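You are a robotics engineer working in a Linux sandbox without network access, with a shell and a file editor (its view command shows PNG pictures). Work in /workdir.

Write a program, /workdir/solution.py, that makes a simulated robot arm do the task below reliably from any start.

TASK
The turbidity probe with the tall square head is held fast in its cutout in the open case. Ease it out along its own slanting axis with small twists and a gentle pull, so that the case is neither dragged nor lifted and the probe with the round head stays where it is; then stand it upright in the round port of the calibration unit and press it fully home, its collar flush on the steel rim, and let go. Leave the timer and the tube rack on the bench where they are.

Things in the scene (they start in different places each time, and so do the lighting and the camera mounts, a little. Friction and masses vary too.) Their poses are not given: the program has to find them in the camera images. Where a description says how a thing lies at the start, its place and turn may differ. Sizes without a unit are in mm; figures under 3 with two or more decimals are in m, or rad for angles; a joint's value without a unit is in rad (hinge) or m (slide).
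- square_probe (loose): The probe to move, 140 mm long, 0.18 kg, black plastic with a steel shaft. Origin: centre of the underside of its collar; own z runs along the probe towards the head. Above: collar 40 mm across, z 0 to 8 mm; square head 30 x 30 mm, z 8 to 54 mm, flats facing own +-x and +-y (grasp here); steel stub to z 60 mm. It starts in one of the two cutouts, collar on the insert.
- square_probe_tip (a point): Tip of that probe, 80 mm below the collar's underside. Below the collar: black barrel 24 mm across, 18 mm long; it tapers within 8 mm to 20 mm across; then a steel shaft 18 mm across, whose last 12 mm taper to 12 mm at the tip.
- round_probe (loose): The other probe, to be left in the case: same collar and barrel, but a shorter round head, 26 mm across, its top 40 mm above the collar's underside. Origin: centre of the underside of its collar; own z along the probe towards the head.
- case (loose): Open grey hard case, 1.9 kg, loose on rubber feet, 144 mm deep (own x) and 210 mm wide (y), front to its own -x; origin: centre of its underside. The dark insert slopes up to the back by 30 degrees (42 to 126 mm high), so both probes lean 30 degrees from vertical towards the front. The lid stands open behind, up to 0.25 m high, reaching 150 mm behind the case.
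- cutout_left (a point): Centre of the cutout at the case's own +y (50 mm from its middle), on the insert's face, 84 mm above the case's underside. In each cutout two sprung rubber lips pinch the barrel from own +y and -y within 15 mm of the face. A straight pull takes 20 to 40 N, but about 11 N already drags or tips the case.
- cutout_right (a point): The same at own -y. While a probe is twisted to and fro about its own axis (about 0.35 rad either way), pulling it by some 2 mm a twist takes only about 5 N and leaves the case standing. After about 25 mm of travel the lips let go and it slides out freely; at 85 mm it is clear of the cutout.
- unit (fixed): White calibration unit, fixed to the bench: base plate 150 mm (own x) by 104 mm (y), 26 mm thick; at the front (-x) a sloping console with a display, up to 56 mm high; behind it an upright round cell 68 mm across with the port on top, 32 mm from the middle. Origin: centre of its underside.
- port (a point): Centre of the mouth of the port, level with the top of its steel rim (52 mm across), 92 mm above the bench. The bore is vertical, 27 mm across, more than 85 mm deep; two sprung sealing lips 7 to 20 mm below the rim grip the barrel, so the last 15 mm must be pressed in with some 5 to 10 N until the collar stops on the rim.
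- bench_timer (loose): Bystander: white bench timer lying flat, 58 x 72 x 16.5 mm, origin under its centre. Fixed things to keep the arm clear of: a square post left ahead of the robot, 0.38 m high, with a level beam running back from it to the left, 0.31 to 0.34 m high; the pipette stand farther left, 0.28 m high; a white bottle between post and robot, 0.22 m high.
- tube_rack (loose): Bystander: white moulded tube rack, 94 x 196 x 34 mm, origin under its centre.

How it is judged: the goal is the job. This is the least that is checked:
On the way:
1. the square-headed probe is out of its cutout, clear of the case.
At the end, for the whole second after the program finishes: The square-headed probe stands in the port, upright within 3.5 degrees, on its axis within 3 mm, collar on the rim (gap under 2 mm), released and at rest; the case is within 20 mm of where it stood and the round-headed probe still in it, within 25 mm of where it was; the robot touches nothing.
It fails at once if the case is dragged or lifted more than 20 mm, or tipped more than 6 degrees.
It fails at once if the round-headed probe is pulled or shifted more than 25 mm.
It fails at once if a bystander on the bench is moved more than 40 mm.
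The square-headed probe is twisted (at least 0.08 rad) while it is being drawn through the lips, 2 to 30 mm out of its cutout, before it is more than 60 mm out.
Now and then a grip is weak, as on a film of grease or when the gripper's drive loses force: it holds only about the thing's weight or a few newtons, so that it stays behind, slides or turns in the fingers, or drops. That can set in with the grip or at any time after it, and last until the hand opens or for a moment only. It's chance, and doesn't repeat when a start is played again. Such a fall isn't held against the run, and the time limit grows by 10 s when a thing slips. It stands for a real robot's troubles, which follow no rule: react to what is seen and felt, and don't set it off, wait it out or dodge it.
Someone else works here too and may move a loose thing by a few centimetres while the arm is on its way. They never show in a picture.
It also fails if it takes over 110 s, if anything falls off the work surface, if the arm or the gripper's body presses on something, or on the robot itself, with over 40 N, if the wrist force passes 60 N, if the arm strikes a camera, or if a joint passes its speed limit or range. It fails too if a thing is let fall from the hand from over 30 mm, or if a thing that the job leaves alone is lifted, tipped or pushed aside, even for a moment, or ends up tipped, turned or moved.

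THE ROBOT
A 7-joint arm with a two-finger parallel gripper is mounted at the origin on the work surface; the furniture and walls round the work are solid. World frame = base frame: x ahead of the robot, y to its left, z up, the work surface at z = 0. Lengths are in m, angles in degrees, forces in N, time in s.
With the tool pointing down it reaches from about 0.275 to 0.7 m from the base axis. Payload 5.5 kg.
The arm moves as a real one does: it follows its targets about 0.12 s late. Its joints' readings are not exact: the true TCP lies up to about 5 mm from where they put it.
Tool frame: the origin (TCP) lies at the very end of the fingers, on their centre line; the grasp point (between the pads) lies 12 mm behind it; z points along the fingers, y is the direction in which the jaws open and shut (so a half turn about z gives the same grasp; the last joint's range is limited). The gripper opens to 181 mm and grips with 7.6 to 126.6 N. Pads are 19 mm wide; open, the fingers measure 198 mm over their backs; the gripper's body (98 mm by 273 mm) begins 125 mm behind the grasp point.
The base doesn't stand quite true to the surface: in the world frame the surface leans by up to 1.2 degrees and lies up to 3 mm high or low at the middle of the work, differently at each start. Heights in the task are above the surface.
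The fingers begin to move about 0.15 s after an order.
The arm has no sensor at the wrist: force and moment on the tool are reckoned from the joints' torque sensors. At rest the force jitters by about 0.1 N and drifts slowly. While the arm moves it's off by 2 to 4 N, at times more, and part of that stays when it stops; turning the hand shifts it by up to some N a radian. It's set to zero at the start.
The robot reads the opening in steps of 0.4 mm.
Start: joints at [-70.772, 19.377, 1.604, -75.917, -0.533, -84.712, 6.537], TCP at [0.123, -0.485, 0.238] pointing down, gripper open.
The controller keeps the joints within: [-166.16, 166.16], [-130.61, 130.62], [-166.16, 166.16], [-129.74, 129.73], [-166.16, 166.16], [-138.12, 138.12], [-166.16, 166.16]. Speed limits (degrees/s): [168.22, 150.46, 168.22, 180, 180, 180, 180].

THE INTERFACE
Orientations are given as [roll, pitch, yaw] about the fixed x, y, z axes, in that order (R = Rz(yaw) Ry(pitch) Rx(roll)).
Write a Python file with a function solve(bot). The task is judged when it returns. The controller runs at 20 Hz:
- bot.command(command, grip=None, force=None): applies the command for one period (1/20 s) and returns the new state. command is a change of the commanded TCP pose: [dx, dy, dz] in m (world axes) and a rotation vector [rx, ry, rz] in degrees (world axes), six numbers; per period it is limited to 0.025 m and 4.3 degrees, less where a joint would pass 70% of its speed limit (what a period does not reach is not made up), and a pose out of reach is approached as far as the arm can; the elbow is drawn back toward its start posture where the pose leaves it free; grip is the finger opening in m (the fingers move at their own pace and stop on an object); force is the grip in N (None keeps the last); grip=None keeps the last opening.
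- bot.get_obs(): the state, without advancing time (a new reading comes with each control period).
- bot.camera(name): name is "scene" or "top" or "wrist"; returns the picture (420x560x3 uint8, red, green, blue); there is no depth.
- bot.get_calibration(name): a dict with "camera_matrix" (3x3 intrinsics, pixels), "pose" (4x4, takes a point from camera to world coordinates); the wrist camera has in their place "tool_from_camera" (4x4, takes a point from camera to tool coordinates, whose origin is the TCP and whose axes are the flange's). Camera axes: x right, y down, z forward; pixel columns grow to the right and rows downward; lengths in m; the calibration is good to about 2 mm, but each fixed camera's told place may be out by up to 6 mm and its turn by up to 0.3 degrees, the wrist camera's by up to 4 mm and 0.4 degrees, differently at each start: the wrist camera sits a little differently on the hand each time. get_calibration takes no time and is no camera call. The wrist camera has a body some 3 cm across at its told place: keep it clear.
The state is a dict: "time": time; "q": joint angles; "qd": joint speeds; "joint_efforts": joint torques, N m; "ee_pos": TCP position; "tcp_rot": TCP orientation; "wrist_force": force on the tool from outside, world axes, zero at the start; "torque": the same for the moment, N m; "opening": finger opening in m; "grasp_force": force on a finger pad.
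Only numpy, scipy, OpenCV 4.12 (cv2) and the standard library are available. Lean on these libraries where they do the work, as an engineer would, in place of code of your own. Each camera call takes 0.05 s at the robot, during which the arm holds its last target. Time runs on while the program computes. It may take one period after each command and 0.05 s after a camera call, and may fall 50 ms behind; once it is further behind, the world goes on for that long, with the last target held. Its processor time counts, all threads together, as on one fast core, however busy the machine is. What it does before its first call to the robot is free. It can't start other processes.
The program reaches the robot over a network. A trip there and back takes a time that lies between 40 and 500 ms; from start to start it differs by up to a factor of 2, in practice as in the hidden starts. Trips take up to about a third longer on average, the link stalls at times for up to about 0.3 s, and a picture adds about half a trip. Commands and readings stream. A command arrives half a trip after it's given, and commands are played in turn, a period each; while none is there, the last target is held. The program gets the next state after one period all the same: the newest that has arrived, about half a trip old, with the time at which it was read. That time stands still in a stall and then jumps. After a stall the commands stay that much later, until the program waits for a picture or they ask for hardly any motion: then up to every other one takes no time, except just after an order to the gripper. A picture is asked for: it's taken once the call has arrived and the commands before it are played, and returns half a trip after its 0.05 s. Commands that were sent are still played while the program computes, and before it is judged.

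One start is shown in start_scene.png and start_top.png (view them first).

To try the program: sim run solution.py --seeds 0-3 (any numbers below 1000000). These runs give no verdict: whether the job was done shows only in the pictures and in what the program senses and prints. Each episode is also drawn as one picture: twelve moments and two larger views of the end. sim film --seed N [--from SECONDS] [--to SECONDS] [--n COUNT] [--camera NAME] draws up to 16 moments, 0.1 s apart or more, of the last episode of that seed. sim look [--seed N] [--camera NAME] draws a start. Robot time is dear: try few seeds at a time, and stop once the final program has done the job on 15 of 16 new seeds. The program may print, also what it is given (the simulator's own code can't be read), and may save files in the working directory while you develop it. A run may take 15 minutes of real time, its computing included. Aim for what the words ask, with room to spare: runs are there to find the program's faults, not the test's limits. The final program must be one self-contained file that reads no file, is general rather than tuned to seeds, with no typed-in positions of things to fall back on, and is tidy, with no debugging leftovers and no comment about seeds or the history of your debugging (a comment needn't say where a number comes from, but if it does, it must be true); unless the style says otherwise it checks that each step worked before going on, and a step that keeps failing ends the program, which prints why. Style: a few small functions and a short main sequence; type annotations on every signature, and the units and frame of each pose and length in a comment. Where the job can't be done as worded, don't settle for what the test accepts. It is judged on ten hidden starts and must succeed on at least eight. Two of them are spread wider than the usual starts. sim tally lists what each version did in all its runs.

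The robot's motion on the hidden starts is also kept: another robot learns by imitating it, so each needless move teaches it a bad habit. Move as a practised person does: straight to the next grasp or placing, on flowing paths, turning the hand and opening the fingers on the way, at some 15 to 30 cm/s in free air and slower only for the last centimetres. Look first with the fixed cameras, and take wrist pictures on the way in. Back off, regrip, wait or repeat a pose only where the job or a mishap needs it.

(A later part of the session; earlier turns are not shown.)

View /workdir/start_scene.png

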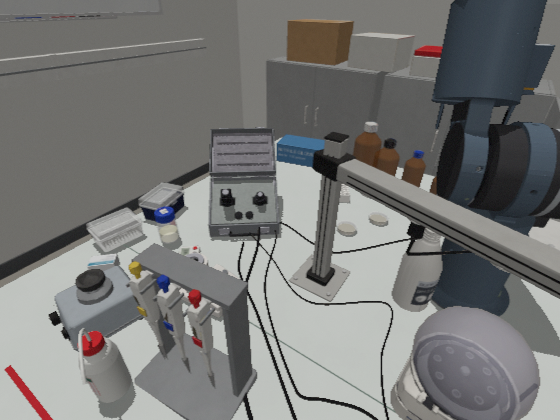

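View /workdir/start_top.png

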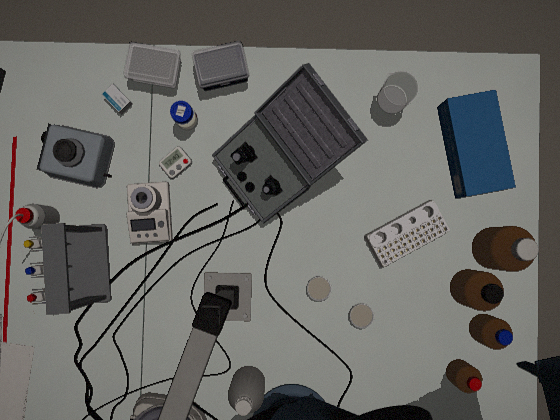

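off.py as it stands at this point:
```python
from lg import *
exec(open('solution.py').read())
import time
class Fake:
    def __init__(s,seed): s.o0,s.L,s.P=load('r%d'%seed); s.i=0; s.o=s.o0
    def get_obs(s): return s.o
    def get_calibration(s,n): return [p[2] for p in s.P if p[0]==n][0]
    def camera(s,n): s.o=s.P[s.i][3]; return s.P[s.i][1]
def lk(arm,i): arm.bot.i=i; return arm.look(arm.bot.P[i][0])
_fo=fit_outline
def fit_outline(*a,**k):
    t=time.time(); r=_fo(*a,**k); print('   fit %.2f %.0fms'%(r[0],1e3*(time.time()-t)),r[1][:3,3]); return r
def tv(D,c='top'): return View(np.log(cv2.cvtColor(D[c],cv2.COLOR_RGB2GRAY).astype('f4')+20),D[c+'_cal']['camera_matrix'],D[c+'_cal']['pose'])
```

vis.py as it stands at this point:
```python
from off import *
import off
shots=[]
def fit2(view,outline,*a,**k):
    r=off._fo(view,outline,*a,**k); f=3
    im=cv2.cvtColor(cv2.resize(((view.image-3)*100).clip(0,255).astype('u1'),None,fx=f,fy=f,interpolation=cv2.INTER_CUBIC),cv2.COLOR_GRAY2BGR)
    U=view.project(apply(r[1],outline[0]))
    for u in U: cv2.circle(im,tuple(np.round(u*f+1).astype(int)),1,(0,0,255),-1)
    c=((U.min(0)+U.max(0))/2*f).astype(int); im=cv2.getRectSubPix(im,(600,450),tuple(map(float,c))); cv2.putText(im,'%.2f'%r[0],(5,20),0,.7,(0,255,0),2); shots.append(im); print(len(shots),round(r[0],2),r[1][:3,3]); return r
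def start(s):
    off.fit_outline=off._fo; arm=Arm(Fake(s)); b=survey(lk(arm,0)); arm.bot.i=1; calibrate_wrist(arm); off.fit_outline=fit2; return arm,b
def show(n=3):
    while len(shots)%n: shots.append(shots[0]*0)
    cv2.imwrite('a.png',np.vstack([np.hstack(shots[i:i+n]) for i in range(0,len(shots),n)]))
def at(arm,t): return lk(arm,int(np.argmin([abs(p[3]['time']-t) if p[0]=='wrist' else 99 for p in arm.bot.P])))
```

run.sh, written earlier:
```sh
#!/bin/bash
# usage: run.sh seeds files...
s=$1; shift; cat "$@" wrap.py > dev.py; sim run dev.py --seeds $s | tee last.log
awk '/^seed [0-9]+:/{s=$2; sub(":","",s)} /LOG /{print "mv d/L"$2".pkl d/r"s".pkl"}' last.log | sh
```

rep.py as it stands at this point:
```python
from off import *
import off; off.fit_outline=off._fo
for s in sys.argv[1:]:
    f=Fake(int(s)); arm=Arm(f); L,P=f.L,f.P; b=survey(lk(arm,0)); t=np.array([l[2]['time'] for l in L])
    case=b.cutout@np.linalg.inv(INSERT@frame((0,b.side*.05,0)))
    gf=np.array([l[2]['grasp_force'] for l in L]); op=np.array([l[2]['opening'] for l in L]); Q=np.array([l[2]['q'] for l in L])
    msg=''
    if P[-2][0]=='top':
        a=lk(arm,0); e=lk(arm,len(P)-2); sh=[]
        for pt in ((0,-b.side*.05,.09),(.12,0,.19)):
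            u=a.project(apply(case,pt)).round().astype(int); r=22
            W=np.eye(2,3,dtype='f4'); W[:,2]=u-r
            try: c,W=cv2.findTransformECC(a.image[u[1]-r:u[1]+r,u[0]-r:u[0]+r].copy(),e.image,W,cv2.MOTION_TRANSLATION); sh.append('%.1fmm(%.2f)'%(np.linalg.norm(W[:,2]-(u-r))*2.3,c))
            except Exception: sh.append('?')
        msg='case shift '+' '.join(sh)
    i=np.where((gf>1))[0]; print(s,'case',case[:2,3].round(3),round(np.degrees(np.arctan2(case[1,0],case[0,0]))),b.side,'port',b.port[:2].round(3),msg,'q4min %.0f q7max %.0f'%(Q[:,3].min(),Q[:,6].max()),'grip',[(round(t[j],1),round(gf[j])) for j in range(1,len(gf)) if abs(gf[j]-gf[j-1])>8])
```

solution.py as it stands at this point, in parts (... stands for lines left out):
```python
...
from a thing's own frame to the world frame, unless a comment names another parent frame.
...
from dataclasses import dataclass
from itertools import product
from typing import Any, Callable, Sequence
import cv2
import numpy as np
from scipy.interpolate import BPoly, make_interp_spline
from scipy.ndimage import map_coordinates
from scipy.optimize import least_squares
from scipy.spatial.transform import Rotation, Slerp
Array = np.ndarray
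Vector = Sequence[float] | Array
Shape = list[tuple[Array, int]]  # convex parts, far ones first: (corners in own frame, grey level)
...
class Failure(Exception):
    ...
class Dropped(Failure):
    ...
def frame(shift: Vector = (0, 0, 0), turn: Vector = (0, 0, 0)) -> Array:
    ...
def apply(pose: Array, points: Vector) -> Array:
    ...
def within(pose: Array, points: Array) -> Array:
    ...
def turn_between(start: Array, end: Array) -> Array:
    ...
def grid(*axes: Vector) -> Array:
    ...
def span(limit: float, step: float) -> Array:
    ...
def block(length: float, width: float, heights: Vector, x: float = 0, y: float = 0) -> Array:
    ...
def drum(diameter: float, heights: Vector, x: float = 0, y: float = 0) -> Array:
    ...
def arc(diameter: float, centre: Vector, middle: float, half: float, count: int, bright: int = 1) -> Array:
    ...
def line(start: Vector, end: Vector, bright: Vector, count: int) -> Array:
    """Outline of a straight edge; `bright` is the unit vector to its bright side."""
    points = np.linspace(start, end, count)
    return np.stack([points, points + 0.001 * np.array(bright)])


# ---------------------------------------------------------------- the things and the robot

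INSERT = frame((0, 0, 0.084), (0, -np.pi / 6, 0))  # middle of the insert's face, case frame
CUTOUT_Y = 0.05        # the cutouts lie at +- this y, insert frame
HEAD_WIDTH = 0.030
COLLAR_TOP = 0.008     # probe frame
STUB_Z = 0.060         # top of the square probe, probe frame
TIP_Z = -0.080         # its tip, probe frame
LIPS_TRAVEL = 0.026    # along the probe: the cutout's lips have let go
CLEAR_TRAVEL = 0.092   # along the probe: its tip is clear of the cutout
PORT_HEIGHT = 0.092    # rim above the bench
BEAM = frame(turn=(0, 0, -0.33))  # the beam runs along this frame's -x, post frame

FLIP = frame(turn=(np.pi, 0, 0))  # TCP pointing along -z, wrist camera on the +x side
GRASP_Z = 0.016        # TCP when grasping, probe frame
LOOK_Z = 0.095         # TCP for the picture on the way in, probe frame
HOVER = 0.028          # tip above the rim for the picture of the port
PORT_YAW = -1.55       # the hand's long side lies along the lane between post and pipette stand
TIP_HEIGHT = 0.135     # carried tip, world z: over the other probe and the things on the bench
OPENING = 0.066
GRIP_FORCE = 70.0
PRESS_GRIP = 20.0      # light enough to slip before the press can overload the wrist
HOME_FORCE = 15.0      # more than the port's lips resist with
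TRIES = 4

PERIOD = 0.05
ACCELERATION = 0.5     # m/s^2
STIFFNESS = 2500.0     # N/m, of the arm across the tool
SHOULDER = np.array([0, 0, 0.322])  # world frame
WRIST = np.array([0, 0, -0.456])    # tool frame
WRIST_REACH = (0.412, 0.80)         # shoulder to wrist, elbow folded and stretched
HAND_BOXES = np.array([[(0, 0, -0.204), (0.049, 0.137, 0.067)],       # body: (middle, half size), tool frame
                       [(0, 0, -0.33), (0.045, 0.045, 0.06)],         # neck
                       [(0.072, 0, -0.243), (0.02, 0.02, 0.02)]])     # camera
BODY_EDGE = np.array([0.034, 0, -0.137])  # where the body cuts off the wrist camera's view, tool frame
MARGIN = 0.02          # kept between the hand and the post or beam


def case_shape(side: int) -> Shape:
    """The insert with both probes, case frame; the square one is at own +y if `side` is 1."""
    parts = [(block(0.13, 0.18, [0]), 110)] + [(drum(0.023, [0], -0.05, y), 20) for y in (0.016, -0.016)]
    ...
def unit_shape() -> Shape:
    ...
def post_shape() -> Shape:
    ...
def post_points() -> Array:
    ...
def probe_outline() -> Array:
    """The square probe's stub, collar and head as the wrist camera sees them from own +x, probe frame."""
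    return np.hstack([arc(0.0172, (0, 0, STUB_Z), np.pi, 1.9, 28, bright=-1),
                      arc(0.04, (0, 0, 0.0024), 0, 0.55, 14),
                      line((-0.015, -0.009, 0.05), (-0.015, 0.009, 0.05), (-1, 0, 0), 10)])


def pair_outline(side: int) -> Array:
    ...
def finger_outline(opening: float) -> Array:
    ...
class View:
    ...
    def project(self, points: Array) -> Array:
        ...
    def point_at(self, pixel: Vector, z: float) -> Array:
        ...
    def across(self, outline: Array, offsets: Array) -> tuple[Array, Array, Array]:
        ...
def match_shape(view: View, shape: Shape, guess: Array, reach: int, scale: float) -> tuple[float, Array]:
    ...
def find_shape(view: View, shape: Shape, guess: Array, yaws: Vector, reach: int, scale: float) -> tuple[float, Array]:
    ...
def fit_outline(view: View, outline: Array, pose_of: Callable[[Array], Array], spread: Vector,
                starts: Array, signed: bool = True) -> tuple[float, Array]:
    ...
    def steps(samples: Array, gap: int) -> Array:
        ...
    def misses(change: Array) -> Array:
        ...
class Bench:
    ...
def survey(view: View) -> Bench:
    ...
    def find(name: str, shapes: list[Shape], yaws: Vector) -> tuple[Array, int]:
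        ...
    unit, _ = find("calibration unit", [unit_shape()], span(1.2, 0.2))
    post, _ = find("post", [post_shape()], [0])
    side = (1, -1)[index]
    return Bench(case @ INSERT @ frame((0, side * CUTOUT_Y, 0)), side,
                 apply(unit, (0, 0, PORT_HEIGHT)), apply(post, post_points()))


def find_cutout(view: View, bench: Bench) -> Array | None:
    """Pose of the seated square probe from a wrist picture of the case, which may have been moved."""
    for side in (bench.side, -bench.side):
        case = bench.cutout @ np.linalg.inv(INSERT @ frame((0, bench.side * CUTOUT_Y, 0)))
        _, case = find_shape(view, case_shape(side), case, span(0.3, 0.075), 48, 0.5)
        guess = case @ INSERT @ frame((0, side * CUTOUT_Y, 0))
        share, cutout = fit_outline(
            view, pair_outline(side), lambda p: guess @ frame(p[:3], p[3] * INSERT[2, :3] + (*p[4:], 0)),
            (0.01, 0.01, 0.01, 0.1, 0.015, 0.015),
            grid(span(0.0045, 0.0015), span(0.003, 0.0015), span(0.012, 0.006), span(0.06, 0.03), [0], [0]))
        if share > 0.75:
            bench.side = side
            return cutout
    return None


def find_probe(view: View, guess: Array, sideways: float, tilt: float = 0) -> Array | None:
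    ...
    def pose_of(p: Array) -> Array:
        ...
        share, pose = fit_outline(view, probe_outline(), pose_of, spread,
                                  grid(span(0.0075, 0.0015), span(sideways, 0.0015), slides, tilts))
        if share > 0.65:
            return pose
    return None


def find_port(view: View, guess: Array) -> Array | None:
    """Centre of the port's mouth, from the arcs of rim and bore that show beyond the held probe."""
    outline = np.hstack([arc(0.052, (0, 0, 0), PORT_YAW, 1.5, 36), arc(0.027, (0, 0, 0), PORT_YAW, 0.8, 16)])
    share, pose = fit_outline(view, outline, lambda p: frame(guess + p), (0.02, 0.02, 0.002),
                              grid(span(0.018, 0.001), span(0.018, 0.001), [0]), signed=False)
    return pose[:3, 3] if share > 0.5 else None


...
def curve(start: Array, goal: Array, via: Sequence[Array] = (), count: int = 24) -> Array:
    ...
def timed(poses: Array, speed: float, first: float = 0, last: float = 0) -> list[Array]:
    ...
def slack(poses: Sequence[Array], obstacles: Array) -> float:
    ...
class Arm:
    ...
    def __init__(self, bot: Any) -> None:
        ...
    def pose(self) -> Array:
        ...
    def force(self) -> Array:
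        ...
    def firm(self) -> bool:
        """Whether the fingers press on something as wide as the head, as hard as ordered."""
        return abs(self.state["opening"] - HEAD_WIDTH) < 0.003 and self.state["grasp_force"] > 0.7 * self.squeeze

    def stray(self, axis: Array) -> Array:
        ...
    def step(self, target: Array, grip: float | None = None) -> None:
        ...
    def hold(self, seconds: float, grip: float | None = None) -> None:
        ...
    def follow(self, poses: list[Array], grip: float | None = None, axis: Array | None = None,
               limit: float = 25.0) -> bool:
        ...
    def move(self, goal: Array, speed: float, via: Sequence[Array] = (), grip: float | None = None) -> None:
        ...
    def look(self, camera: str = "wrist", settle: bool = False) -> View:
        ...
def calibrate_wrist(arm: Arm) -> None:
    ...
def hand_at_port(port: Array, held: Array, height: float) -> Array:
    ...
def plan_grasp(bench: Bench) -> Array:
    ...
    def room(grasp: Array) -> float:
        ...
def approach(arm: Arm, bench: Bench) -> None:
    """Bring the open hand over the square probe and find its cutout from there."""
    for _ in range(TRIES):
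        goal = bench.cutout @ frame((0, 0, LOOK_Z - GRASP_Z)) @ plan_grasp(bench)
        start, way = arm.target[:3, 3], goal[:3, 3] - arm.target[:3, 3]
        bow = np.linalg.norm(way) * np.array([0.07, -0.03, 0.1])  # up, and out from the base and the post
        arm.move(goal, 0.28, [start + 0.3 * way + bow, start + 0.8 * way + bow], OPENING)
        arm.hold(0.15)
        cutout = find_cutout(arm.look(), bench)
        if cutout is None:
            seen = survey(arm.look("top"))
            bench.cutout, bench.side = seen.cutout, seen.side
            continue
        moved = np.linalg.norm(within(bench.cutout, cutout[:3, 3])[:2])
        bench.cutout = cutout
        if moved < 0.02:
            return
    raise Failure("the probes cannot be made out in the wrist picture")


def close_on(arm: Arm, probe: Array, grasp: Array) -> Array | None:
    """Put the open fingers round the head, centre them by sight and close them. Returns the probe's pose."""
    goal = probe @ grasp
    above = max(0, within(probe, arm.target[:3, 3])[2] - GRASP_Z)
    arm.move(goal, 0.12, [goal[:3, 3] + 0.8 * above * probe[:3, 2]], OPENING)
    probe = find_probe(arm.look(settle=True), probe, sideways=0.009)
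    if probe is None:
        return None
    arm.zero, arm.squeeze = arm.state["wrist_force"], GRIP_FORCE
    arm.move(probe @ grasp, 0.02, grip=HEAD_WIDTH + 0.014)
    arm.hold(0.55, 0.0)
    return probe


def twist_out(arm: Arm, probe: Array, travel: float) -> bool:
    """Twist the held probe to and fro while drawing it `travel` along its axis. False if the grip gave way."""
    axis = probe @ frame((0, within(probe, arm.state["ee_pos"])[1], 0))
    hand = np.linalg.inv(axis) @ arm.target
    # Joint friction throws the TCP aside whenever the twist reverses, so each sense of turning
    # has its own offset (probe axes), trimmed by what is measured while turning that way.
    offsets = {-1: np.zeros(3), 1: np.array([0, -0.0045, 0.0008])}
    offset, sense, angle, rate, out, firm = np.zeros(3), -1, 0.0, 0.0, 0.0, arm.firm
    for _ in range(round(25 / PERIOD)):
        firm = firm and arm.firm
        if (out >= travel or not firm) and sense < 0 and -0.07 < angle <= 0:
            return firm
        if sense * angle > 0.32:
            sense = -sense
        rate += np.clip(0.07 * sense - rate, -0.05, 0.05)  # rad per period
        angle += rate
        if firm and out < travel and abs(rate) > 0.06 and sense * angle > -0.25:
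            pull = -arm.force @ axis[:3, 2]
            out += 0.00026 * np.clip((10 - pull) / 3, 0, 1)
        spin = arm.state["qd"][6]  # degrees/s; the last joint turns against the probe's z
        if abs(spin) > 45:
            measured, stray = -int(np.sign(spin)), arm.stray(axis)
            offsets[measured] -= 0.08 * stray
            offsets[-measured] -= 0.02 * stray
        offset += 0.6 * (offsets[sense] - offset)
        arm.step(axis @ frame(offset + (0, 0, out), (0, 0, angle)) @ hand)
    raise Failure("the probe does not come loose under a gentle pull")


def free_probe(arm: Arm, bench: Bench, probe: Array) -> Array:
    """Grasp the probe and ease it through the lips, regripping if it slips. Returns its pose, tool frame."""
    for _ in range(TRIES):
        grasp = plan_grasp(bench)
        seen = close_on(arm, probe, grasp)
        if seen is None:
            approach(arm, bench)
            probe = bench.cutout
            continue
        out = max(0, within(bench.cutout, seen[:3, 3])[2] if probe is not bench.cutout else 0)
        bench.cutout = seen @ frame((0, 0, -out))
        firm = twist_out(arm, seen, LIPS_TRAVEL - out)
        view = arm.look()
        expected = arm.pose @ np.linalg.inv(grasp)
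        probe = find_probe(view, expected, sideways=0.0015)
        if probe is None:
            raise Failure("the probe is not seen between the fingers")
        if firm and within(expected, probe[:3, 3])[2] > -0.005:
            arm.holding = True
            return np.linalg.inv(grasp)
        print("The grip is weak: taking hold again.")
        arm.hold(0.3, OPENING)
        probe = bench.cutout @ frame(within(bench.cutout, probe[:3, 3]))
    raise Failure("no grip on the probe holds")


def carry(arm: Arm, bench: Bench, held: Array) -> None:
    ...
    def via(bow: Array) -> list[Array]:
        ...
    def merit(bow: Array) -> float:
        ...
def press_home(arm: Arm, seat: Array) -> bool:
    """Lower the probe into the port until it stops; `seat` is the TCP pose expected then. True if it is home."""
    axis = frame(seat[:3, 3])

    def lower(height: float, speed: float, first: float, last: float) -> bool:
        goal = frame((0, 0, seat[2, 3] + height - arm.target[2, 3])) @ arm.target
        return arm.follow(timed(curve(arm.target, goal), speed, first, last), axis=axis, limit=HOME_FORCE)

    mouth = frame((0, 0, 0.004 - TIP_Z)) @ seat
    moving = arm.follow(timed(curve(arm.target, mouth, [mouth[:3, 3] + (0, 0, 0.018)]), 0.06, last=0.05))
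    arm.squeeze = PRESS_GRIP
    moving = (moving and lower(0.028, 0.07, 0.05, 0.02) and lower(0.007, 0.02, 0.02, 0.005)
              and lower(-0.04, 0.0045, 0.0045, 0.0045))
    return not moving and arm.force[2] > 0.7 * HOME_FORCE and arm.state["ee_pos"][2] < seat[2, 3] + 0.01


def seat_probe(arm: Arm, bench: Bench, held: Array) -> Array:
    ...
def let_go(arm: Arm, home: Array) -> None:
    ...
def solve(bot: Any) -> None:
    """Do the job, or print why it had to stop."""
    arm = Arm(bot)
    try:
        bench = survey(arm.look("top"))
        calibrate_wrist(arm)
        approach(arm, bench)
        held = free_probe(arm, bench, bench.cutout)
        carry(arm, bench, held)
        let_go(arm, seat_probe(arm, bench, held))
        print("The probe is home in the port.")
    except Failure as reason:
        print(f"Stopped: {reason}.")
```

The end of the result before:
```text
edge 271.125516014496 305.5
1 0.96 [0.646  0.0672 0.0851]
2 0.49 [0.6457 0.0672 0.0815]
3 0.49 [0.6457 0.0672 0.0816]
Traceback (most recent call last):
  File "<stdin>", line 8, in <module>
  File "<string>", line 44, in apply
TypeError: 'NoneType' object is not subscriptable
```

```bash
cd /workdir; python3 - <<'E'
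from off import *
import off; off.fit_outline=off._fo
R=[]
for i in range(12):
    D=load(i); f=Fake(0); f.o=D['obs']; f.P=[('wrist',D['wrist'],D['wrist_cal'],D['obs'],0)]; arm=Arm(f); calibrate_wrist(arm); v=arm.look()
    R.append((View(0,v.matrix,arm.mount),np.argmin(np.diff(v.image[270:330,300:330].mean(1)))+270.5))
r=least_squares(lambda p:[v.project(np.array([p[0],0,p[1]]))[1]-e for v,e in R],[.03,-.14]); print(r.x,r.fun.round(1))
E
```

```text
[ 0.0312 -0.1517] [ 0.   0.9 -1.2  0.4  1.5 -0.5  0.6  2.1 -0.2 -3.1 -0.3 -0.3]
```

```bash
cd /workdir; sed -i 's/np.array(\[0.034, 0, -0.137\])/np.array([0.031, 0, -0.152])/' solution.py
python3 - <<'E'
from vis import *
for s in range(6):
    arm,b=start(s)
    b.cutout=find_cutout(lk(arm,2),b)
    if s==2: continue
    v=at(arm,{0:6.4,1:7.9,3:5.7,4:6.8,5:6.3}[s]); q=find_probe(v,b.cutout,.009)
    for vv,pp in ((v,q),(lk(arm,2),b.cutout)):
        zs=np.arange(0.0,.07,.0005); U=vv.project(apply(pp,np.array([[(.015,y,z) for y in np.linspace(-.008,.008,9)] for z in zs])))
        pr=np.exp(map_coordinates(vv.image,[U[...,1],U[...,0]],order=1)).mean(1); d=pr[8:]-pr[:-8]; z=zs[4:-4]
        print('   bands', [(float(z[m][d[m].argmin()].round(4)),float(d[m].min().round())) for m in ((z<.032)&(z>.012),(z>.032)&(z<.058))])
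for s in (0,4):
    o,L,P=load('r%d'%s); t=[l[2]['time'] for l in L]; i=[k for k,l in enumerate(L) if l[1]==.066][-1]
    for c,g,o in L[i-8:i+8]: print(o['time'],c[2].round(4),o['ee_pos'],o['wrist_force'].round(1),o['grasp_force'])
E
```

```text
1 0.96 [0.6461 0.0672 0.0851]
2 0.98 [0.6453 0.0676 0.0835]
   bands [(0.0195, -31.0), (0.0495, -33.0)]
   bands [(0.0195, -17.0), (0.049, -23.0)]
3 1.0 [0.6238 0.1425 0.0816]
4 1.0 [0.6225 0.1445 0.0798]
   bands [(0.018, -43.0), (0.0485, -45.0)]
   bands [(0.018, -20.0), (0.048, -8.0)]
5 1.0 [0.6192 0.0694 0.0827]
6 1.0 [ 0.5356 -0.0032  0.0812]
7 0.94 [ 0.5333 -0.0031  0.0798]
   bands [(0.0175, -36.0), (0.048, -36.0)]
   bands [(0.0185, -42.0), (0.0485, -17.0)]
8 1.0 [0.667  0.0924 0.0834]
9 1.0 [0.6675 0.0924 0.0828]
   bands [(0.018, -35.0), (0.049, -44.0)]
   bands [(0.0205, -10.0), (0.0505, -12.0)]
10 1.0 [0.6536 0.1194 0.0819]
11 1.0 [0.6536 0.1207 0.0812]
   bands [(0.018, -33.0), (0.0485, -52.0)]
   bands [(0.0205, -19.0), (0.0505, -15.0)]
23.0333 -0.0002 [0.5874 0.3719 0.1259] [ 2.3 -0.3  4.2] 19.932853281497955
23.0667 -0.0002 [0.5873 0.372  0.125 ] [ 2.6 -0.7  4.2] 19.932136237621307
23.1333 -0.0002 [0.587  0.372  0.1235] [ 2.8 -0.3  3.6] 19.931456744670868
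23.1833 -0.0002 [0.587  0.3719 0.1228] [ 1.9 -0.2  2.7] 19.932583272457123
23.2333 -0.0002 [0.5869 0.372  0.1224] [1.5 0.  3.1] 19.93150681257248
23.2833 -0.0002 [0.5869 0.372  0.1222] [ 0.2 -1.7  9. ] 19.93834376335144
23.3333 -0.0002 [0.5869 0.3719 0.1221] [-0.6 -2.6 11.9] 19.94445651769638
23.375 -0.0002 [0.5869 0.3719 0.1221] [-1.6 -2.9 15.7] 19.95004177093506
23.4333 0.0029 [0.587  0.3718 0.122 ] [-2.9 -3.9 20.6] 19.958157241344452
23.4833 0.0 [0.5869 0.3718 0.1219] [-4.5 -3.8 26.5] 20.00795155763626
23.5333 0.0 [0.5869 0.3716 0.1217] [-4.8 -4.9 25.9] 20.00609278678894
23.5833 0.0 [0.5869 0.3714 0.1215] [-5.2 -5.9 27.7] 20.010684728622437
23.6333 0.0 [0.5869 0.3712 0.1213] [-6.2 -6.5 29.2] 20.0133615732193
23.6583 0.0 [0.5868 0.3711 0.1212] [-6.5 -6.9 29.7] 20.01184970140457
23.7333 0.0006 [0.5869 0.3709 0.1209] [-8.3 -7.  36.1] 20.012607872486115
23.7833 0.0017 [0.5868 0.3709 0.1207] [-8.2 -5.8 37.9] 20.007005631923676
22.875 -0.0002 [0.5983 0.2839 0.1101] [-0.2  2.7  3.9] 19.95022863149643
22.9333 -0.0002 [0.5983 0.2839 0.1098] [0.2 2.9 3.6] 19.951838850975037
22.9833 -0.0002 [0.5984 0.2839 0.1096] [0.2 2.6 3.6] 19.95238423347473
23.0333 -0.0002 [0.5984 0.2838 0.1094] [0.6 2.8 3.8] 19.948641657829285
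23.075 -0.0002 [0.5984 0.2838 0.1092] [0.7 2.6 4.3] 19.95252549648285
23.1333 -0.0002 [0.5984 0.2838 0.1089] [0.6 2.6 4.1] 19.953279197216034
23.1917 -0.0002 [0.5984 0.2838 0.1087] [ 0.3  2.3 10.2] 19.94270145893097
23.2167 -0.0002 [0.5984 0.2838 0.1086] [-0.   2.5 14.8] 19.934020936489105
23.275 0.0023 [0.5985 0.2838 0.1085] [-1.   2.5 18.9] 19.950878620147705
23.3083 0.0 [0.5986 0.2838 0.1085] [-1.6  2.3 20.4] 19.97372478246689
23.3667 0.0 [0.5986 0.2838 0.1083] [-2.5  1.9 24.5] 20.015501081943512
23.4417 0.0 [0.5987 0.2837 0.1082] [-2.8  1.8 30.8] 20.039383471012115
23.4583 0.0 [0.5988 0.2837 0.1081] [-2.7  2.1 33.1] 20.042402744293213
23.5333 0.0 [0.5988 0.2837 0.1081] [-4.6  1.5 35.1] 20.055796802043915
23.5833 0.0006 [0.5988 0.2837 0.108 ] [-6.7  0.1 39. ] 20.069534182548523
23.625 0.0017 [0.5987 0.2838 0.1077] [-0.1  2.2 -1.8] 0.0
```

```bash
cd /workdir; python3 - <<'E'
s=open('solution.py').read()
s=s.replace('''                      line((-0.015, -0.009, 0.05), (-0.015, 0.009, 0.05), (-1, 0, 0), 10)])''','''                      line((-0.015, -0.009, 0.05), (-0.015, 0.009, 0.05), (-1, 0, 0), 10),
                      *(line((0.015, -0.009, z), (0.015, 0.009, z), (1, 0, 0), 7) for z in (0.0183, 0.0487))])''')
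s=s.replace("stub, collar and head as the wrist camera sees them from own +x","stub, collar, head and two light bands as seen from own +x")
open('solution.py','w').write(s)
E
python3 - <<'E'
from vis import *
for s,ts in ((0,(6.4,11.1,12.2,17.2,20.3,25.4)),(1,(13.9,15.2)),(3,(15.3,)),(5,(12.0,)),(4,(16.2,19.1))):
    arm,b=start(s)
    for t in ts:
        v=at(arm,t); n=len(shots); g=arm.pose@FLIP@frame((0,0,-.016 if t<25 else -.1)); p=find_probe(v,g,.0045,.3); del shots[n:-1]
        if p is not None: print('  ',s,t,within(g,p[:3,3])*1e3,np.degrees(turn_between(g,p)@g[:3,:3]))
show()
o,L,P=load('r0')
for c,g,o in L[-75:-25:2]: print(o['time'],c[2].round(4),o['ee_pos'],o['wrist_force'].round(1))
E
```

View /workdir/a.png

View /workdir/pics/film_27_0.png

```text
1 0.98 [0.6451 0.0678 0.084 ]
   0 6.4 [-1.3164  0.033  -0.2629] [0.     0.3127 0.    ]
2 0.95 [0.642  0.0689 0.0907]
   0 11.1 [-0.8885 -0.1621 -0.4838] [-0.     -0.7683  0.    ]
3 0.98 [0.6421 0.0701 0.0916]
   0 12.2 [-1.4688  1.2244 -1.6007] [ 0.     -2.1341  0.    ]
4 0.97 [0.6397 0.0731 0.1019]
   0 17.2 [ 0.3183  0.2219 -7.5006] [ 0.     -2.1713 -0.    ]
5 0.98 [0.5911 0.3696 0.1944]
   0 20.3 [ 0.6229  0.2233 -6.7087] [ 0.     -2.0621  0.    ]
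6 1.0 [0.5871 0.3722 0.0946]
   0 25.4 [ 2.3779  0.0768 -2.6899] [ 0.     -0.4296 -0.    ]
7 0.97 [0.6161 0.1482 0.0951]
   1 13.9 [0.6606 0.1523 0.414 ] [-0.     -2.1604 -0.    ]
8 0.5 [0.6093 0.1556 0.1163]
9 0.55 [0.6194 0.1526 0.0798]
9 0.97 [0.5205 0.0026 0.1025]
   3 15.3 [ 1.2067 -0.5474 -0.039 ] [ 0.     -1.7089 -0.    ]
10 1.0 [0.6501 0.1249 0.0899]
   5 12.0 [-1.8688  0.6475 -3.3598] [-0.     -2.7799 -0.    ]
11 0.95 [0.6579 0.0997 0.106 ]
   4 16.2 [ 0.0256 -0.3625 -0.8854] [ 0.     -0.1445  0.    ]
12 0.98 [0.591  0.2821 0.1997]
   4 19.1 [-0.22   -0.3249 -1.1662] [0.     0.0585 0.    ]
20.8333 -0.0035 [0.5875 0.3715 0.2079] [ 0.9 -0.2 -1.6]
20.9333 -0.0035 [0.5877 0.37   0.2057] [ 0.8 -4.1 -2.5]
21.0333 -0.0035 [0.5879 0.3704 0.2007] [ 1.2  0.3 -1.9]
21.125 -0.0035 [0.5875 0.3709 0.1938] [ 0.7  0.2 -2. ]
21.225 -0.0035 [0.5871 0.3708 0.1863] [ 1.   0.4 -0.6]
21.3333 -0.0035 [0.5872 0.3711 0.1791] [ 0.   1.9 -0.8]
21.4333 -0.0035 [0.5871 0.3712 0.1724] [ 1.5  2.6 -1.8]
21.5167 -0.0028 [0.5871 0.3712 0.1668] [ 1.2  2.2 -2.8]
21.625 -0.001 [0.5872 0.3711 0.1593] [ 1.5  0.5 -3.2]
21.7333 -0.001 [0.5872 0.3711 0.1518] [ 1.6  1.5 -3.3]
21.8333 -0.001 [0.5871 0.3709 0.1462] [ 1.8  1.7 -2.3]
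21.925 -0.001 [0.5872 0.371  0.1435] [ 1.5  0.7 -1.5]
22.025 -0.001 [0.5877 0.3711 0.1418] [ 1.1  0.6 -1.9]
22.1333 -0.001 [0.5879 0.3711 0.1399] [ 1.   0.4 -1.7]
22.15 -0.001 [0.588  0.3711 0.1396] [ 1.   0.6 -0.2]
22.15 -0.001 [0.588  0.3711 0.1396] [ 1.   0.6 -0.2]
22.4333 -0.001 [0.588  0.3714 0.1355] [1.2 4.7 0.9]
22.5333 -0.001 [0.588  0.3715 0.1352] [0.3 4.4 1.5]
22.6333 -0.001 [0.5881 0.3716 0.1338] [0.9 4.5 1.2]
22.7167 -0.0002 [0.588  0.3715 0.1322] [1.6 3.9 1.4]
22.8333 -0.0002 [0.5878 0.3713 0.1299] [1.8 4.8 1.5]
22.9333 -0.0002 [0.5877 0.3714 0.1282] [1.6 3.1 3. ]
23.0333 -0.0002 [0.5874 0.3719 0.1259] [ 2.3 -0.3  4.2]
23.1333 -0.0002 [0.587  0.372  0.1235] [ 2.8 -0.3  3.6]
23.2333 -0.0002 [0.5869 0.372  0.1224] [1.5 0.  3.1]
```

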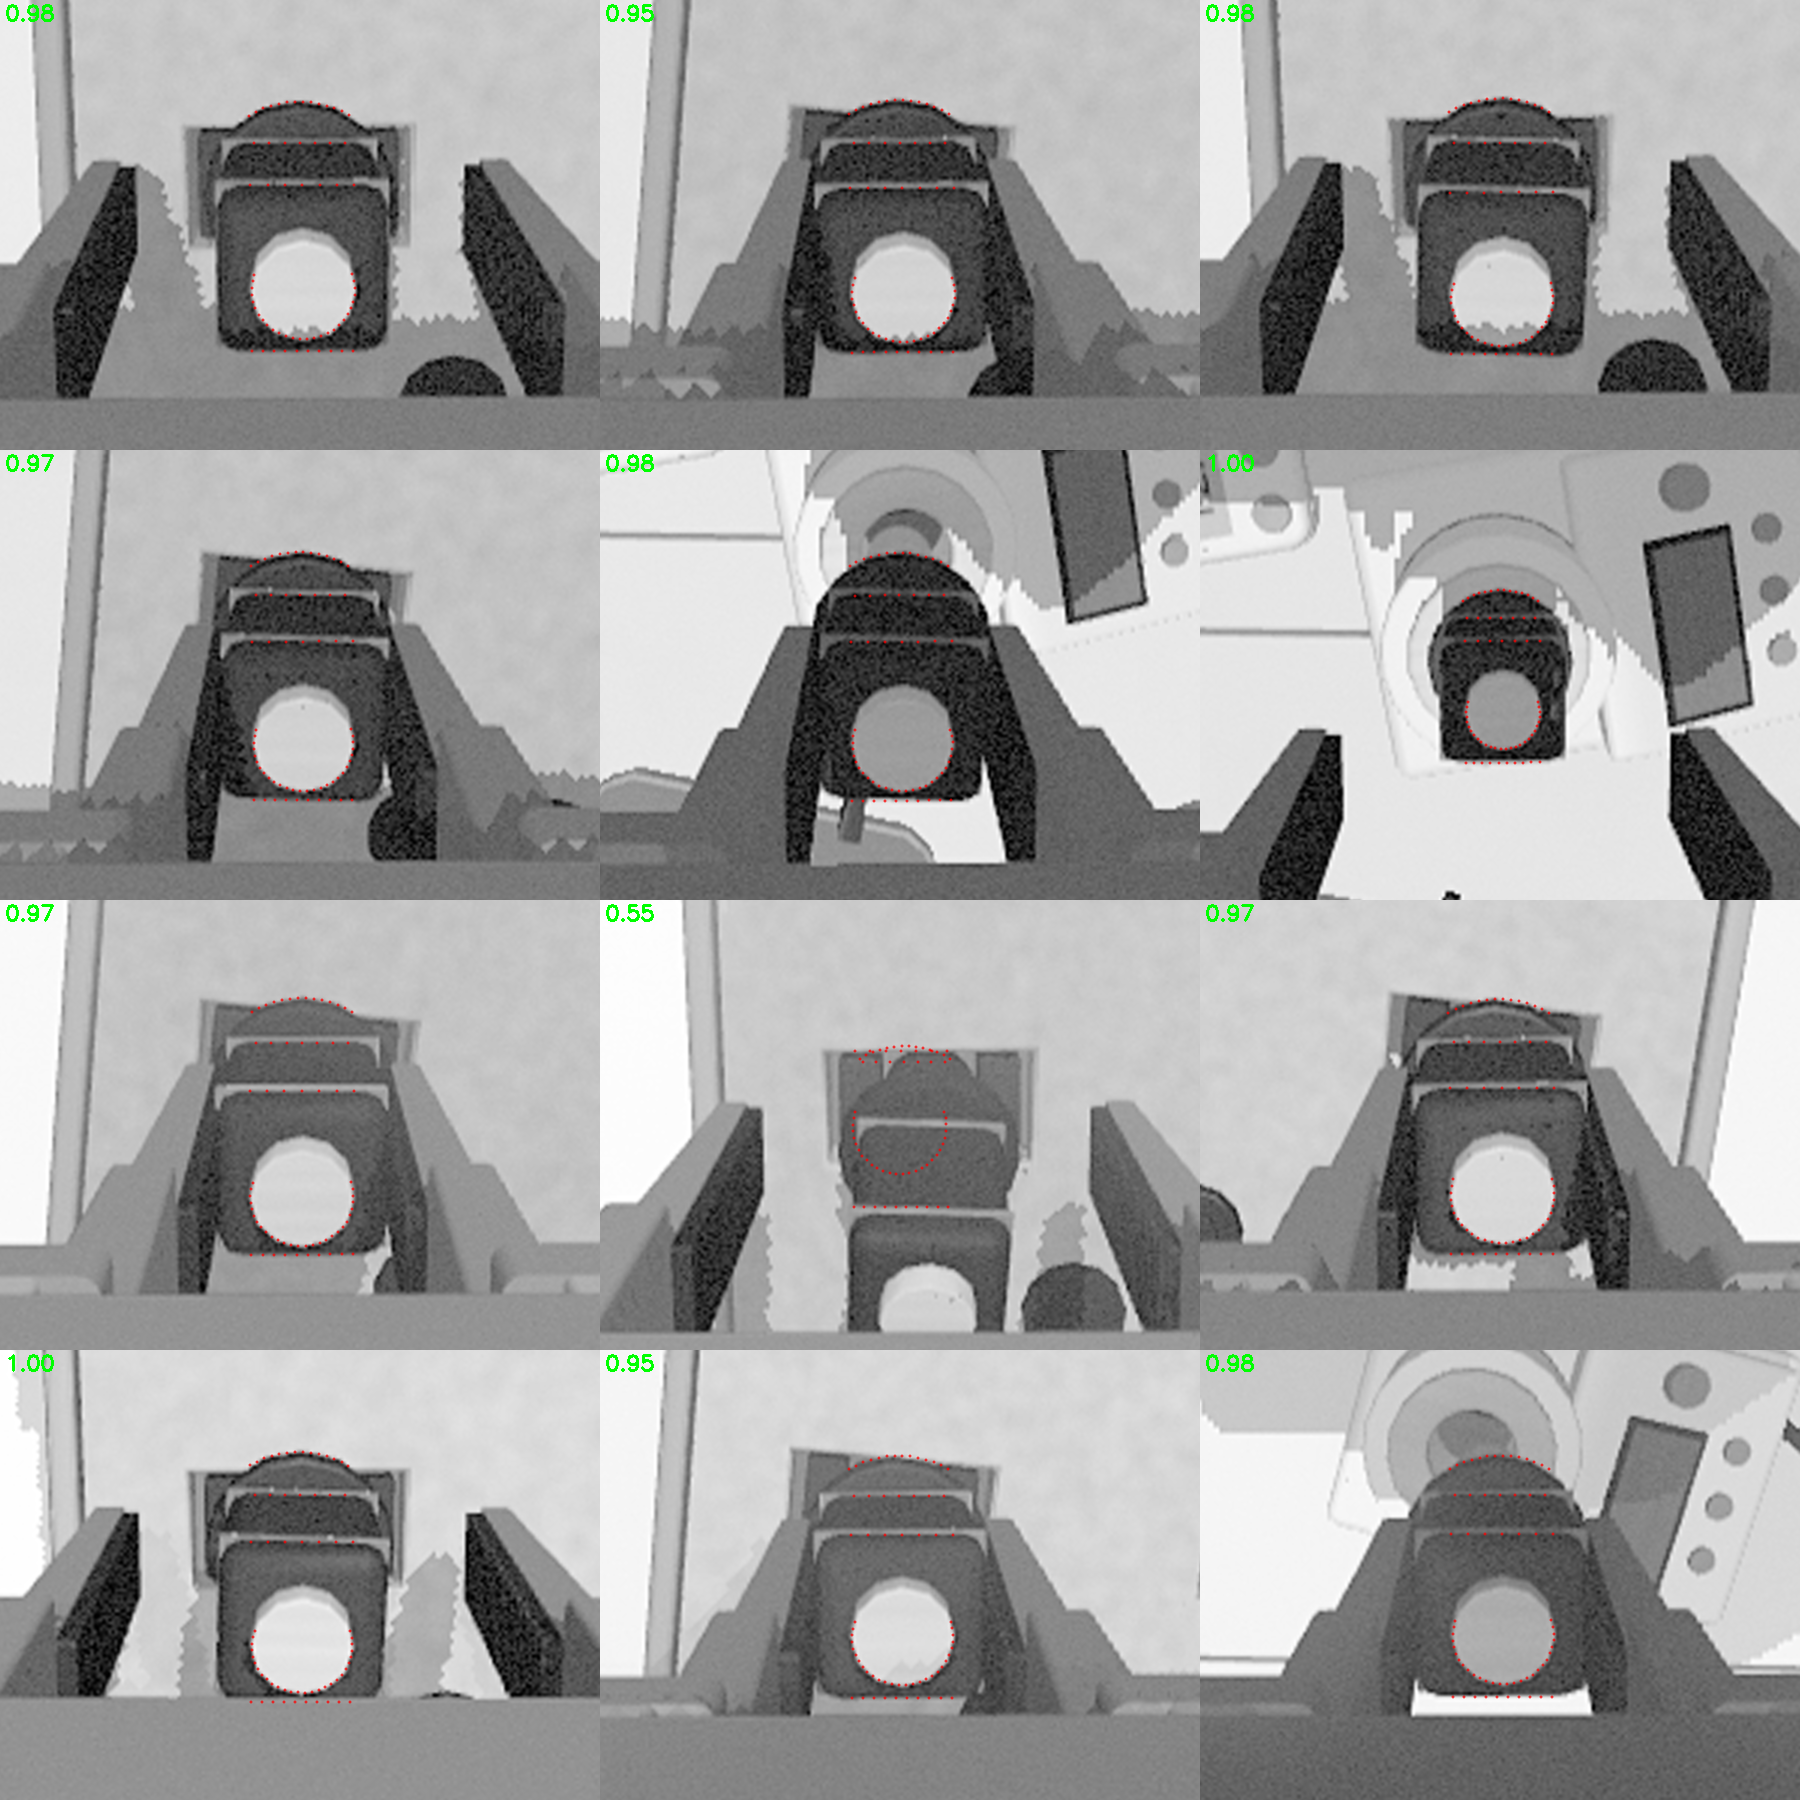

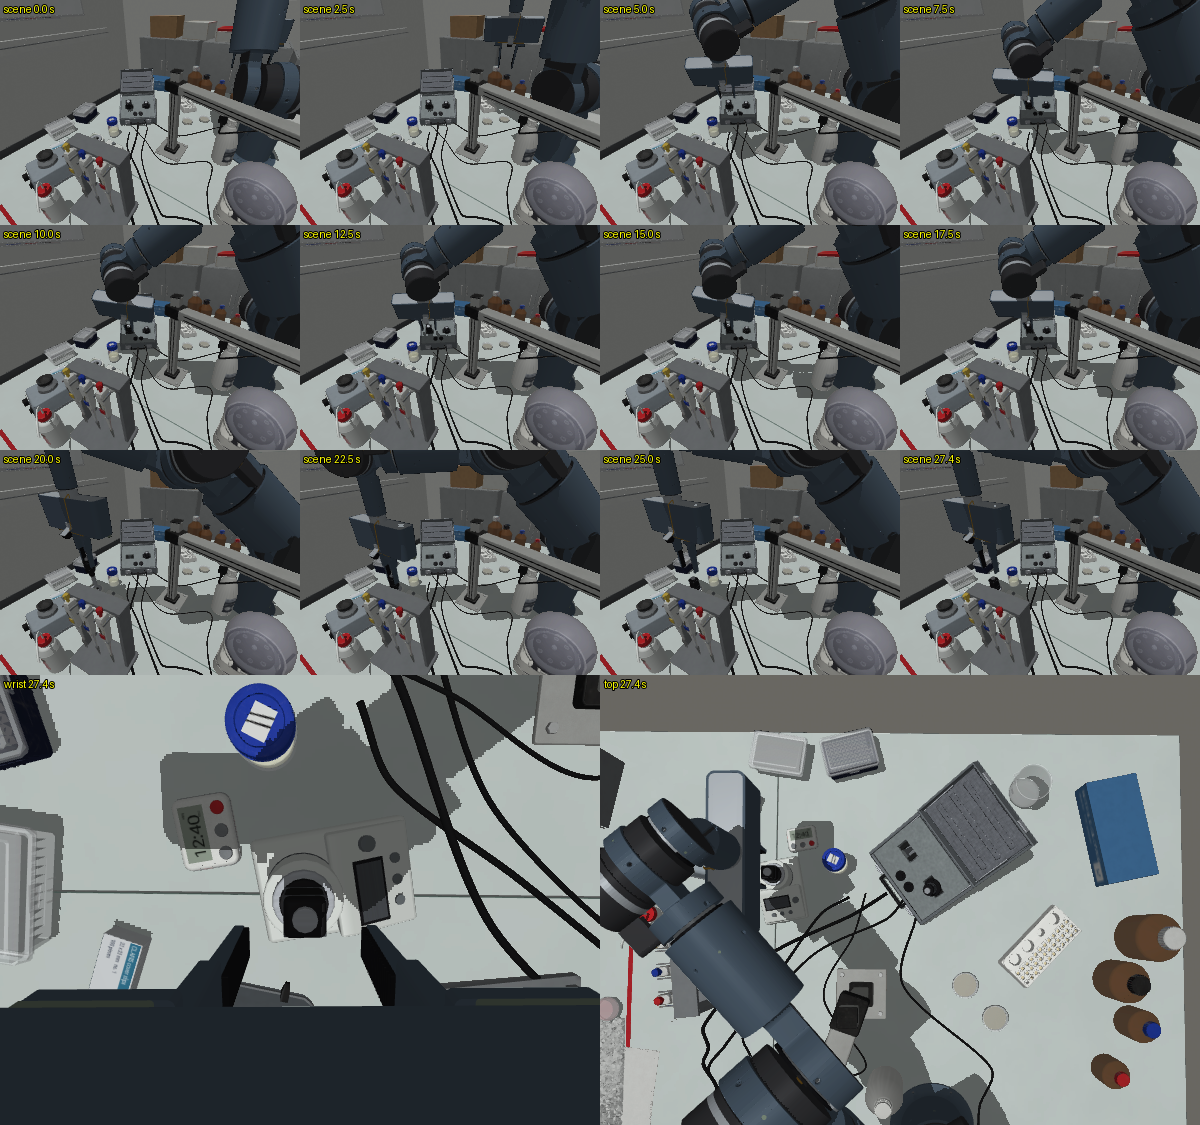

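```bash
cd /workdir; python3 - <<'E'
s=open('solution.py').read()
def sub(a,b,new):
    global s
    i=s.index(a); j=s.index(b,i); s=s[:i]+new+s[j:]
def rep(a,b):
    global s
    assert a in s,a; s=s.replace(a,b)
sub("def find_cutout","def find_port",'''def find_cutout(view: View, guess: Array, side: int) -> tuple[Array, bool]:
    """Pose of the seated square probe in a wrist picture, even if the case was moved, and whether it is exact."""
    seat = INSERT @ frame((0, side * CUTOUT_Y, 0))
    _, case = find_shape(view, case_shape(side), guess @ np.linalg.inv(seat), span(0.3, 0.075), 48, 0.5)
    share, cutout = fit_outline(
        view, pair_outline(side), lambda p: case @ seat @ frame(p[:3], p[3] * INSERT[2, :3] + (*p[4:], 0)),
        (0.01, 0.01, 0.01, 0.1, 0.015, 0.015),
        grid(span(0.0045, 0.0015), span(0.003, 0.0015), span(0.012, 0.006), span(0.06, 0.03), [0], [0]))
    return (cutout, True) if share > 0.75 else (case @ seat, False)


def find_probe(view: View, guess: Array, sideways: float, tilt: float = 0, pivot: float = 0.035) -> Array | None:
    """Pose of the square probe in a wrist picture, or None.

    It may be off the guess by `sideways` along own y, slid along its axis, and tilted by up to `tilt`
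    about own y at the height `pivot` (probe frame).
    """
    def pose_of(p: Array) -> Array:
        return guess @ frame(p[:3] + (0, 0, pivot), (0, p[3], 0)) @ frame((0, 0, -pivot))

    near = grid(span(0.0075, 0.0015), span(sideways, 0.0015), span(0.006, 0.006), [0])
    far = grid(span(0.0075, 0.0015), span(sideways, 0.0015), np.arange(-0.035, 0.02, 0.006), span(tilt, 0.06))
    for starts, needed in ((near, 0.85), (far, 0.7)):
        share, pose = fit_outline(view, probe_outline(), pose_of, (0.005, sideways + 0.001, 0.02, tilt + 1e-4), starts)
        if share > needed:
            return pose
    return None


''')
sub("        cutout = find_cutout(arm.look(), bench)","    raise Failure(\"the probes cannot",'''        cutout, exact = find_cutout(arm.look(), bench.cutout, bench.side)
        moved = np.linalg.norm(within(bench.cutout, cutout[:3, 3])[:2])
        bench.cutout = cutout
        if exact and moved < 0.02:
            return
''')
rep('''    arm.move(probe @ grasp, 0.02, grip=HEAD_WIDTH + 0.014)
    arm.hold(0.55, 0.0)''','''    arm.move(probe @ grasp, 0.02, grip=HEAD_WIDTH + 0.008)
    arm.hold(0.3)
    arm.hold(0.45, 0.0)''')
rep('''as wide as the head, as hard as ordered."""''','''as wide as the head, hard enough to hold it."""''')
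rep('''> 0.7 * self.squeeze''','''> 8''')
rep("PRESS_GRIP = 20.0 ","PRESS_GRIP = 12.0 ")
rep("LIPS_TRAVEL = 0.026","LIPS_TRAVEL = 0.027")
rep("-0.0045, 0.0008","-0.0045, 0.0004")
rep("sense < 0 and -0.07 < angle <= 0","sense < 0 and abs(angle) < 0.036")
rep("if firm and out < travel and abs(rate) > 0.06 and sense * angle > -0.25:","if firm and out < travel and abs(angle) < 0.27:")
rep("out += 0.00026","out += 0.00028")
rep("lower(-0.04, 0.0045, 0.0045, 0.0045)","lower(-0.04, 0.004, 0.004, 0.004)")
sub("def free_probe","def carry",'''def find_left_behind(arm: Arm, bench: Bench) -> Array:
    """Open the hand, back it off the cutout and find the probe, which sags when it stands part of the way out."""
    arm.hold(0.3, OPENING)
    arm.move(bench.cutout @ frame((0, 0, LOOK_Z - GRASP_Z)) @ plan_grasp(bench), 0.12)
    probe = find_probe(arm.look(settle=True), bench.cutout @ frame((0, 0, 0.018)), 0.003, tilt=0.42, pivot=-0.02)
    if probe is None:
        raise Failure("the probe is no longer in its cutout")
    return probe


def free_probe(arm: Arm, bench: Bench) -> Array:
    """Grasp the probe and ease it through the lips, regripping if it slips. Returns its pose, tool frame."""
    grasp = plan_grasp(bench)
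    for _ in range(TRIES):
        if (probe := close_on(arm, bench.cutout, grasp)) is not None:
            break
        approach(arm, bench)
    else:
        raise Failure("the head is not seen between the fingers")
    bench.cutout, out = probe, 0.0
    for _ in range(TRIES):
        firm = twist_out(arm, bench.cutout @ frame((0, 0, out)), LIPS_TRAVEL - out)
        view, expected = arm.look(), arm.pose @ np.linalg.inv(grasp)
        probe = find_probe(view, expected, 0.0015, tilt=0.06)
        if firm and probe is not None and within(expected, probe[:3, 3])[2] > -0.006:
            arm.holding = True
            return np.linalg.inv(grasp)
        print("The grip slipped: taking hold again.")
        if (probe := close_on(arm, find_left_behind(arm, bench), grasp)) is None:
            raise Failure("the head is not seen between the fingers")
        out = np.clip(within(bench.cutout, probe[:3, 3])[2], 0, LIPS_TRAVEL - 0.004)
        arm.move(bench.cutout @ frame((0, 0, out)) @ grasp, 0.03)
    raise Failure("no grip on the probe holds")


''')
rep("free_probe(arm, bench, bench.cutout)","free_probe(arm, bench)")
rep("tilt=0.5)","tilt=0.54)")
open('solution.py','w').write(s)
E
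sed -i 's/(round(t\[j\],1),round(gf\[j\]))/(float(round(t[j],1)),round(gf[j]))/' rep.py
./run.sh 1-8 solution.py | grep -v drawn; python3 rep.py 1 2 3 4 5 6 7 8
```

```text
seed 1: ran (27.86 s, 0.45 s of it while the program computed)
  peaks (forces smoothed over 0.04 s; joint_speed as a share of its limit): {'wrist_N': 24.29, 'joint_speed': 0.42}
  printed:
      t=0.8 fit40 1.00 [-2.2 -0.5 -1. ]
      t=5.0 fit104 1.00 [623.8 142.3  81.1]
      t=6.6 fit66 1.00 [622.5 144.4  79.8]
      t=16.3 fit66 0.95 [611.  148.9 104.9]
      t=19.5 fit66 1.00 [552.8 363.6 203. ]
      t=19.6 fit52 1.00 [557.  359.4  90.6]
      t=25.8 fit66 0.97 [558.3 362.1  85.5]
    The probe is home in the port.
    LOG cecde1
seed 2: ran (26.78 s, 0.46 s of it while the program computed)
  peaks (forces smoothed over 0.04 s; joint_speed as a share of its limit): {'wrist_N': 21.33, 'joint_speed': 0.67}
  printed:
      t=0.8 fit40 1.00 [-3.3  3.3  0.2]
      t=4.7 fit104 0.99 [619.1  69.2  82. ]
      t=6.3 fit66 1.00 [618.3  71.3  80.9]
      t=16.0 fit66 0.95 [609.   80.4 105.9]
      t=19.2 fit66 0.95 [602.3 367.4 205.8]
      t=19.3 fit52 0.75 [597.8 370.2  96. ]
      t=24.7 fit66 0.98 [597.1 374.6  86.9]
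    The probe is home in the port.
    LOG f68450
seed 3: ran (27.01 s, 0.46 s of it while the program computed)
  peaks (forces smoothed over 0.04 s; joint_speed as a share of its limit): {'wrist_N': 23.22, 'joint_speed': 0.42}
  printed:
      t=0.8 fit40 1.00 [-0.5  2.1 -2.2]
      t=4.2 fit104 1.00 [535.7  -3.1  80.8]
      t=5.7 fit66 0.94 [533.3  -3.1  79.8]
      t=15.4 fit66 0.94 [521.7   3.9 105.2]
      t=18.9 fit66 1.00 [396.9 347.6 201.8]
      t=19.0 fit52 1.00 [396.6 357.4  87.5]
      t=25.1 fit66 0.98 [396.5 358.5  85.7]
    The probe is home in the port.
    LOG 3c5e0e
seed 4: ran (26.13 s, 0.45 s of it while the program computed)
  peaks (forces smoothed over 0.04 s; joint_speed as a share of its limit): {'wrist_N': 25.24, 'joint_speed': 0.42}
  printed:
      t=0.9 fit40 1.00 [0.4 2.3 2.6]
      t=5.2 fit104 1.00 [666.9  92.1  82.8]
      t=6.8 fit66 1.00 [667.4  92.3  82.9]
      t=16.5 fit66 0.95 [659.  100.8 106.9]
      t=19.4 fit66 1.00 [591.4 281.7 201.2]
      t=19.4 fit52 1.00 [598.1 283.4  90.7]
      t=24.1 fit66 1.00 [598.4 284.9  89.5]
    The probe is home in the port.
    LOG 11184a
seed 5: ran (26.45 s, 0.46 s of it while the program computed)
  peaks (forces smoothed over 0.04 s; joint_speed as a share of its limit): {'wrist_N': 25.09, 'joint_speed': 0.42}
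  printed:
      t=0.7 fit40 1.00 [2.5 3.4 1. ]
      t=4.8 fit104 0.99 [653.7 119.2  81.2]
      t=6.3 fit66 1.00 [653.5 120.4  80.8]
      t=16.0 fit66 0.89 [643.6 127.8 103.8]
      t=18.9 fit66 0.98 [465.  306.8 200.2]
      t=18.9 fit52 1.00 [465.2 304.7  91.6]
      t=24.6 fit66 0.98 [466.3 306.   87.1]
    The probe is home in the port.
    LOG ffc3eb
seed 6: ran (25.67 s, 0.44 s of it while the program computed)
  peaks (forces smoothed over 0.04 s; joint_speed as a share of its limit): {'wrist_N': 23.82, 'joint_speed': 0.43}
  printed:
      t=0.7 fit40 1.00 [-1.   3.4 -3.4]
      t=4.5 fit104 1.00 [566.    8.4  83.3]
      t=6.0 fit66 1.00 [565.2  10.2  83.3]
      t=15.8 fit66 0.97 [554.1  18.1 107.6]
      t=19.0 fit66 0.98 [538.4 346.9 201.7]
      t=19.0 fit52 1.00 [540.6 350.3  92.4]
      t=23.8 fit66 0.98 [541.2 352.3  88.9]
    The probe is home in the port.
    LOG 8bcf01
seed 7: ran (26.23 s, 0.46 s of it while the program computed)
  peaks (forces smoothed over 0.04 s; joint_speed as a share of its limit): {'wrist_N': 23.91, 'joint_speed': 0.41}
  printed:
      t=0.8 fit40 1.00 [-1.   1.6 -1.4]
      t=4.7 fit104 1.00 [568.3  60.   84.8]
      t=6.3 fit66 0.86 [565.7  60.9  84. ]
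      t=16.1 fit66 0.92 [555.8  66.9 110.5]
      t=19.2 fit66 0.98 [532.8 289.  203.9]
      t=19.2 fit52 1.00 [532.8 293.2  92.8]
      t=24.2 fit66 0.98 [532.9 294.5  92.7]
    The probe is home in the port.
    LOG 03a21f
seed 8: ran (27.67 s, 0.44 s of it while the program computed)
  peaks (forces smoothed over 0.04 s; joint_speed as a share of its limit): {'wrist_N': 17.04, 'joint_speed': 0.41}
  printed:
      t=0.8 fit40 1.00 [-1.5  1.4 -1.3]
      t=4.6 fit104 1.00 [557.6  62.4  82.7]
      t=6.1 fit66 1.00 [556.7  62.9  82.4]
      t=15.8 fit66 1.00 [544.5  70.9 108.8]
      t=19.0 fit66 1.00 [527.7 379.7 201.8]
      t=19.1 fit52 0.94 [530.4 382.6  93.3]
      t=25.7 fit66 1.00 [530.7 384.6  88.4]
    The probe is home in the port.
    LOG 7de304
8 run
1 case [0.594 0.103] -30 1 port [0.553 0.363] case shift 0.3mm(1.00) 0.3mm(0.96) q4min -115 q7max 130 grip [(7.5, 70), (20.4, 12), (24.4, 0)]
2 case [0.583 0.036] -53 1 port [0.603 0.375] case shift 0.7mm(0.84) 0.7mm(0.98) q4min -107 q7max 132 grip [(7.2, 70), (20.1, 12), (23.3, 0)]
3 case [0.564 0.027] -39 -1 port [0.397 0.349] case shift 0.6mm(1.00) 1.4mm(0.92) q4min -127 q7max 136 grip [(6.6, 70), (19.8, 12), (23.7, 0)]
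4 case [0.621 0.057] -53 1 port [0.591 0.282] case shift 0.3mm(1.00) 0.9mm(0.97) q4min -102 q7max 123 grip [(7.6, 70), (20.3, 12), (22.7, 0)]
5 case [0.615 0.081] -48 1 port [0.465 0.305] case shift 0.8mm(1.00) 0.6mm(0.96) q4min -104 q7max 128 grip [(7.2, 70), (8.3, 32), (8.6, 70), (19.6, 12), (23.3, 0)]
6 case [0.6   0.038] -46 -1 port [0.538 0.347] case shift 0.5mm(1.00) 0.8mm(0.96) q4min -120 q7max 130 grip [(6.8, 70), (19.8, 12), (22.4, 0)]
7 case [0.606 0.09 ] -48 -1 port [0.533 0.29 ] case shift 2.9mm(0.99) 4.1mm(0.95) q4min -108 q7max 121 grip [(7.2, 70), (20.0, 12), (22.8, 0)]
8 case [0.582 0.097] -34 -1 port [0.528 0.379] case shift 3.9mm(1.00) 6.0mm(0.95) q4min -121 q7max 131 grip [(6.9, 70), (19.8, 12), (24.3, 0)]
```

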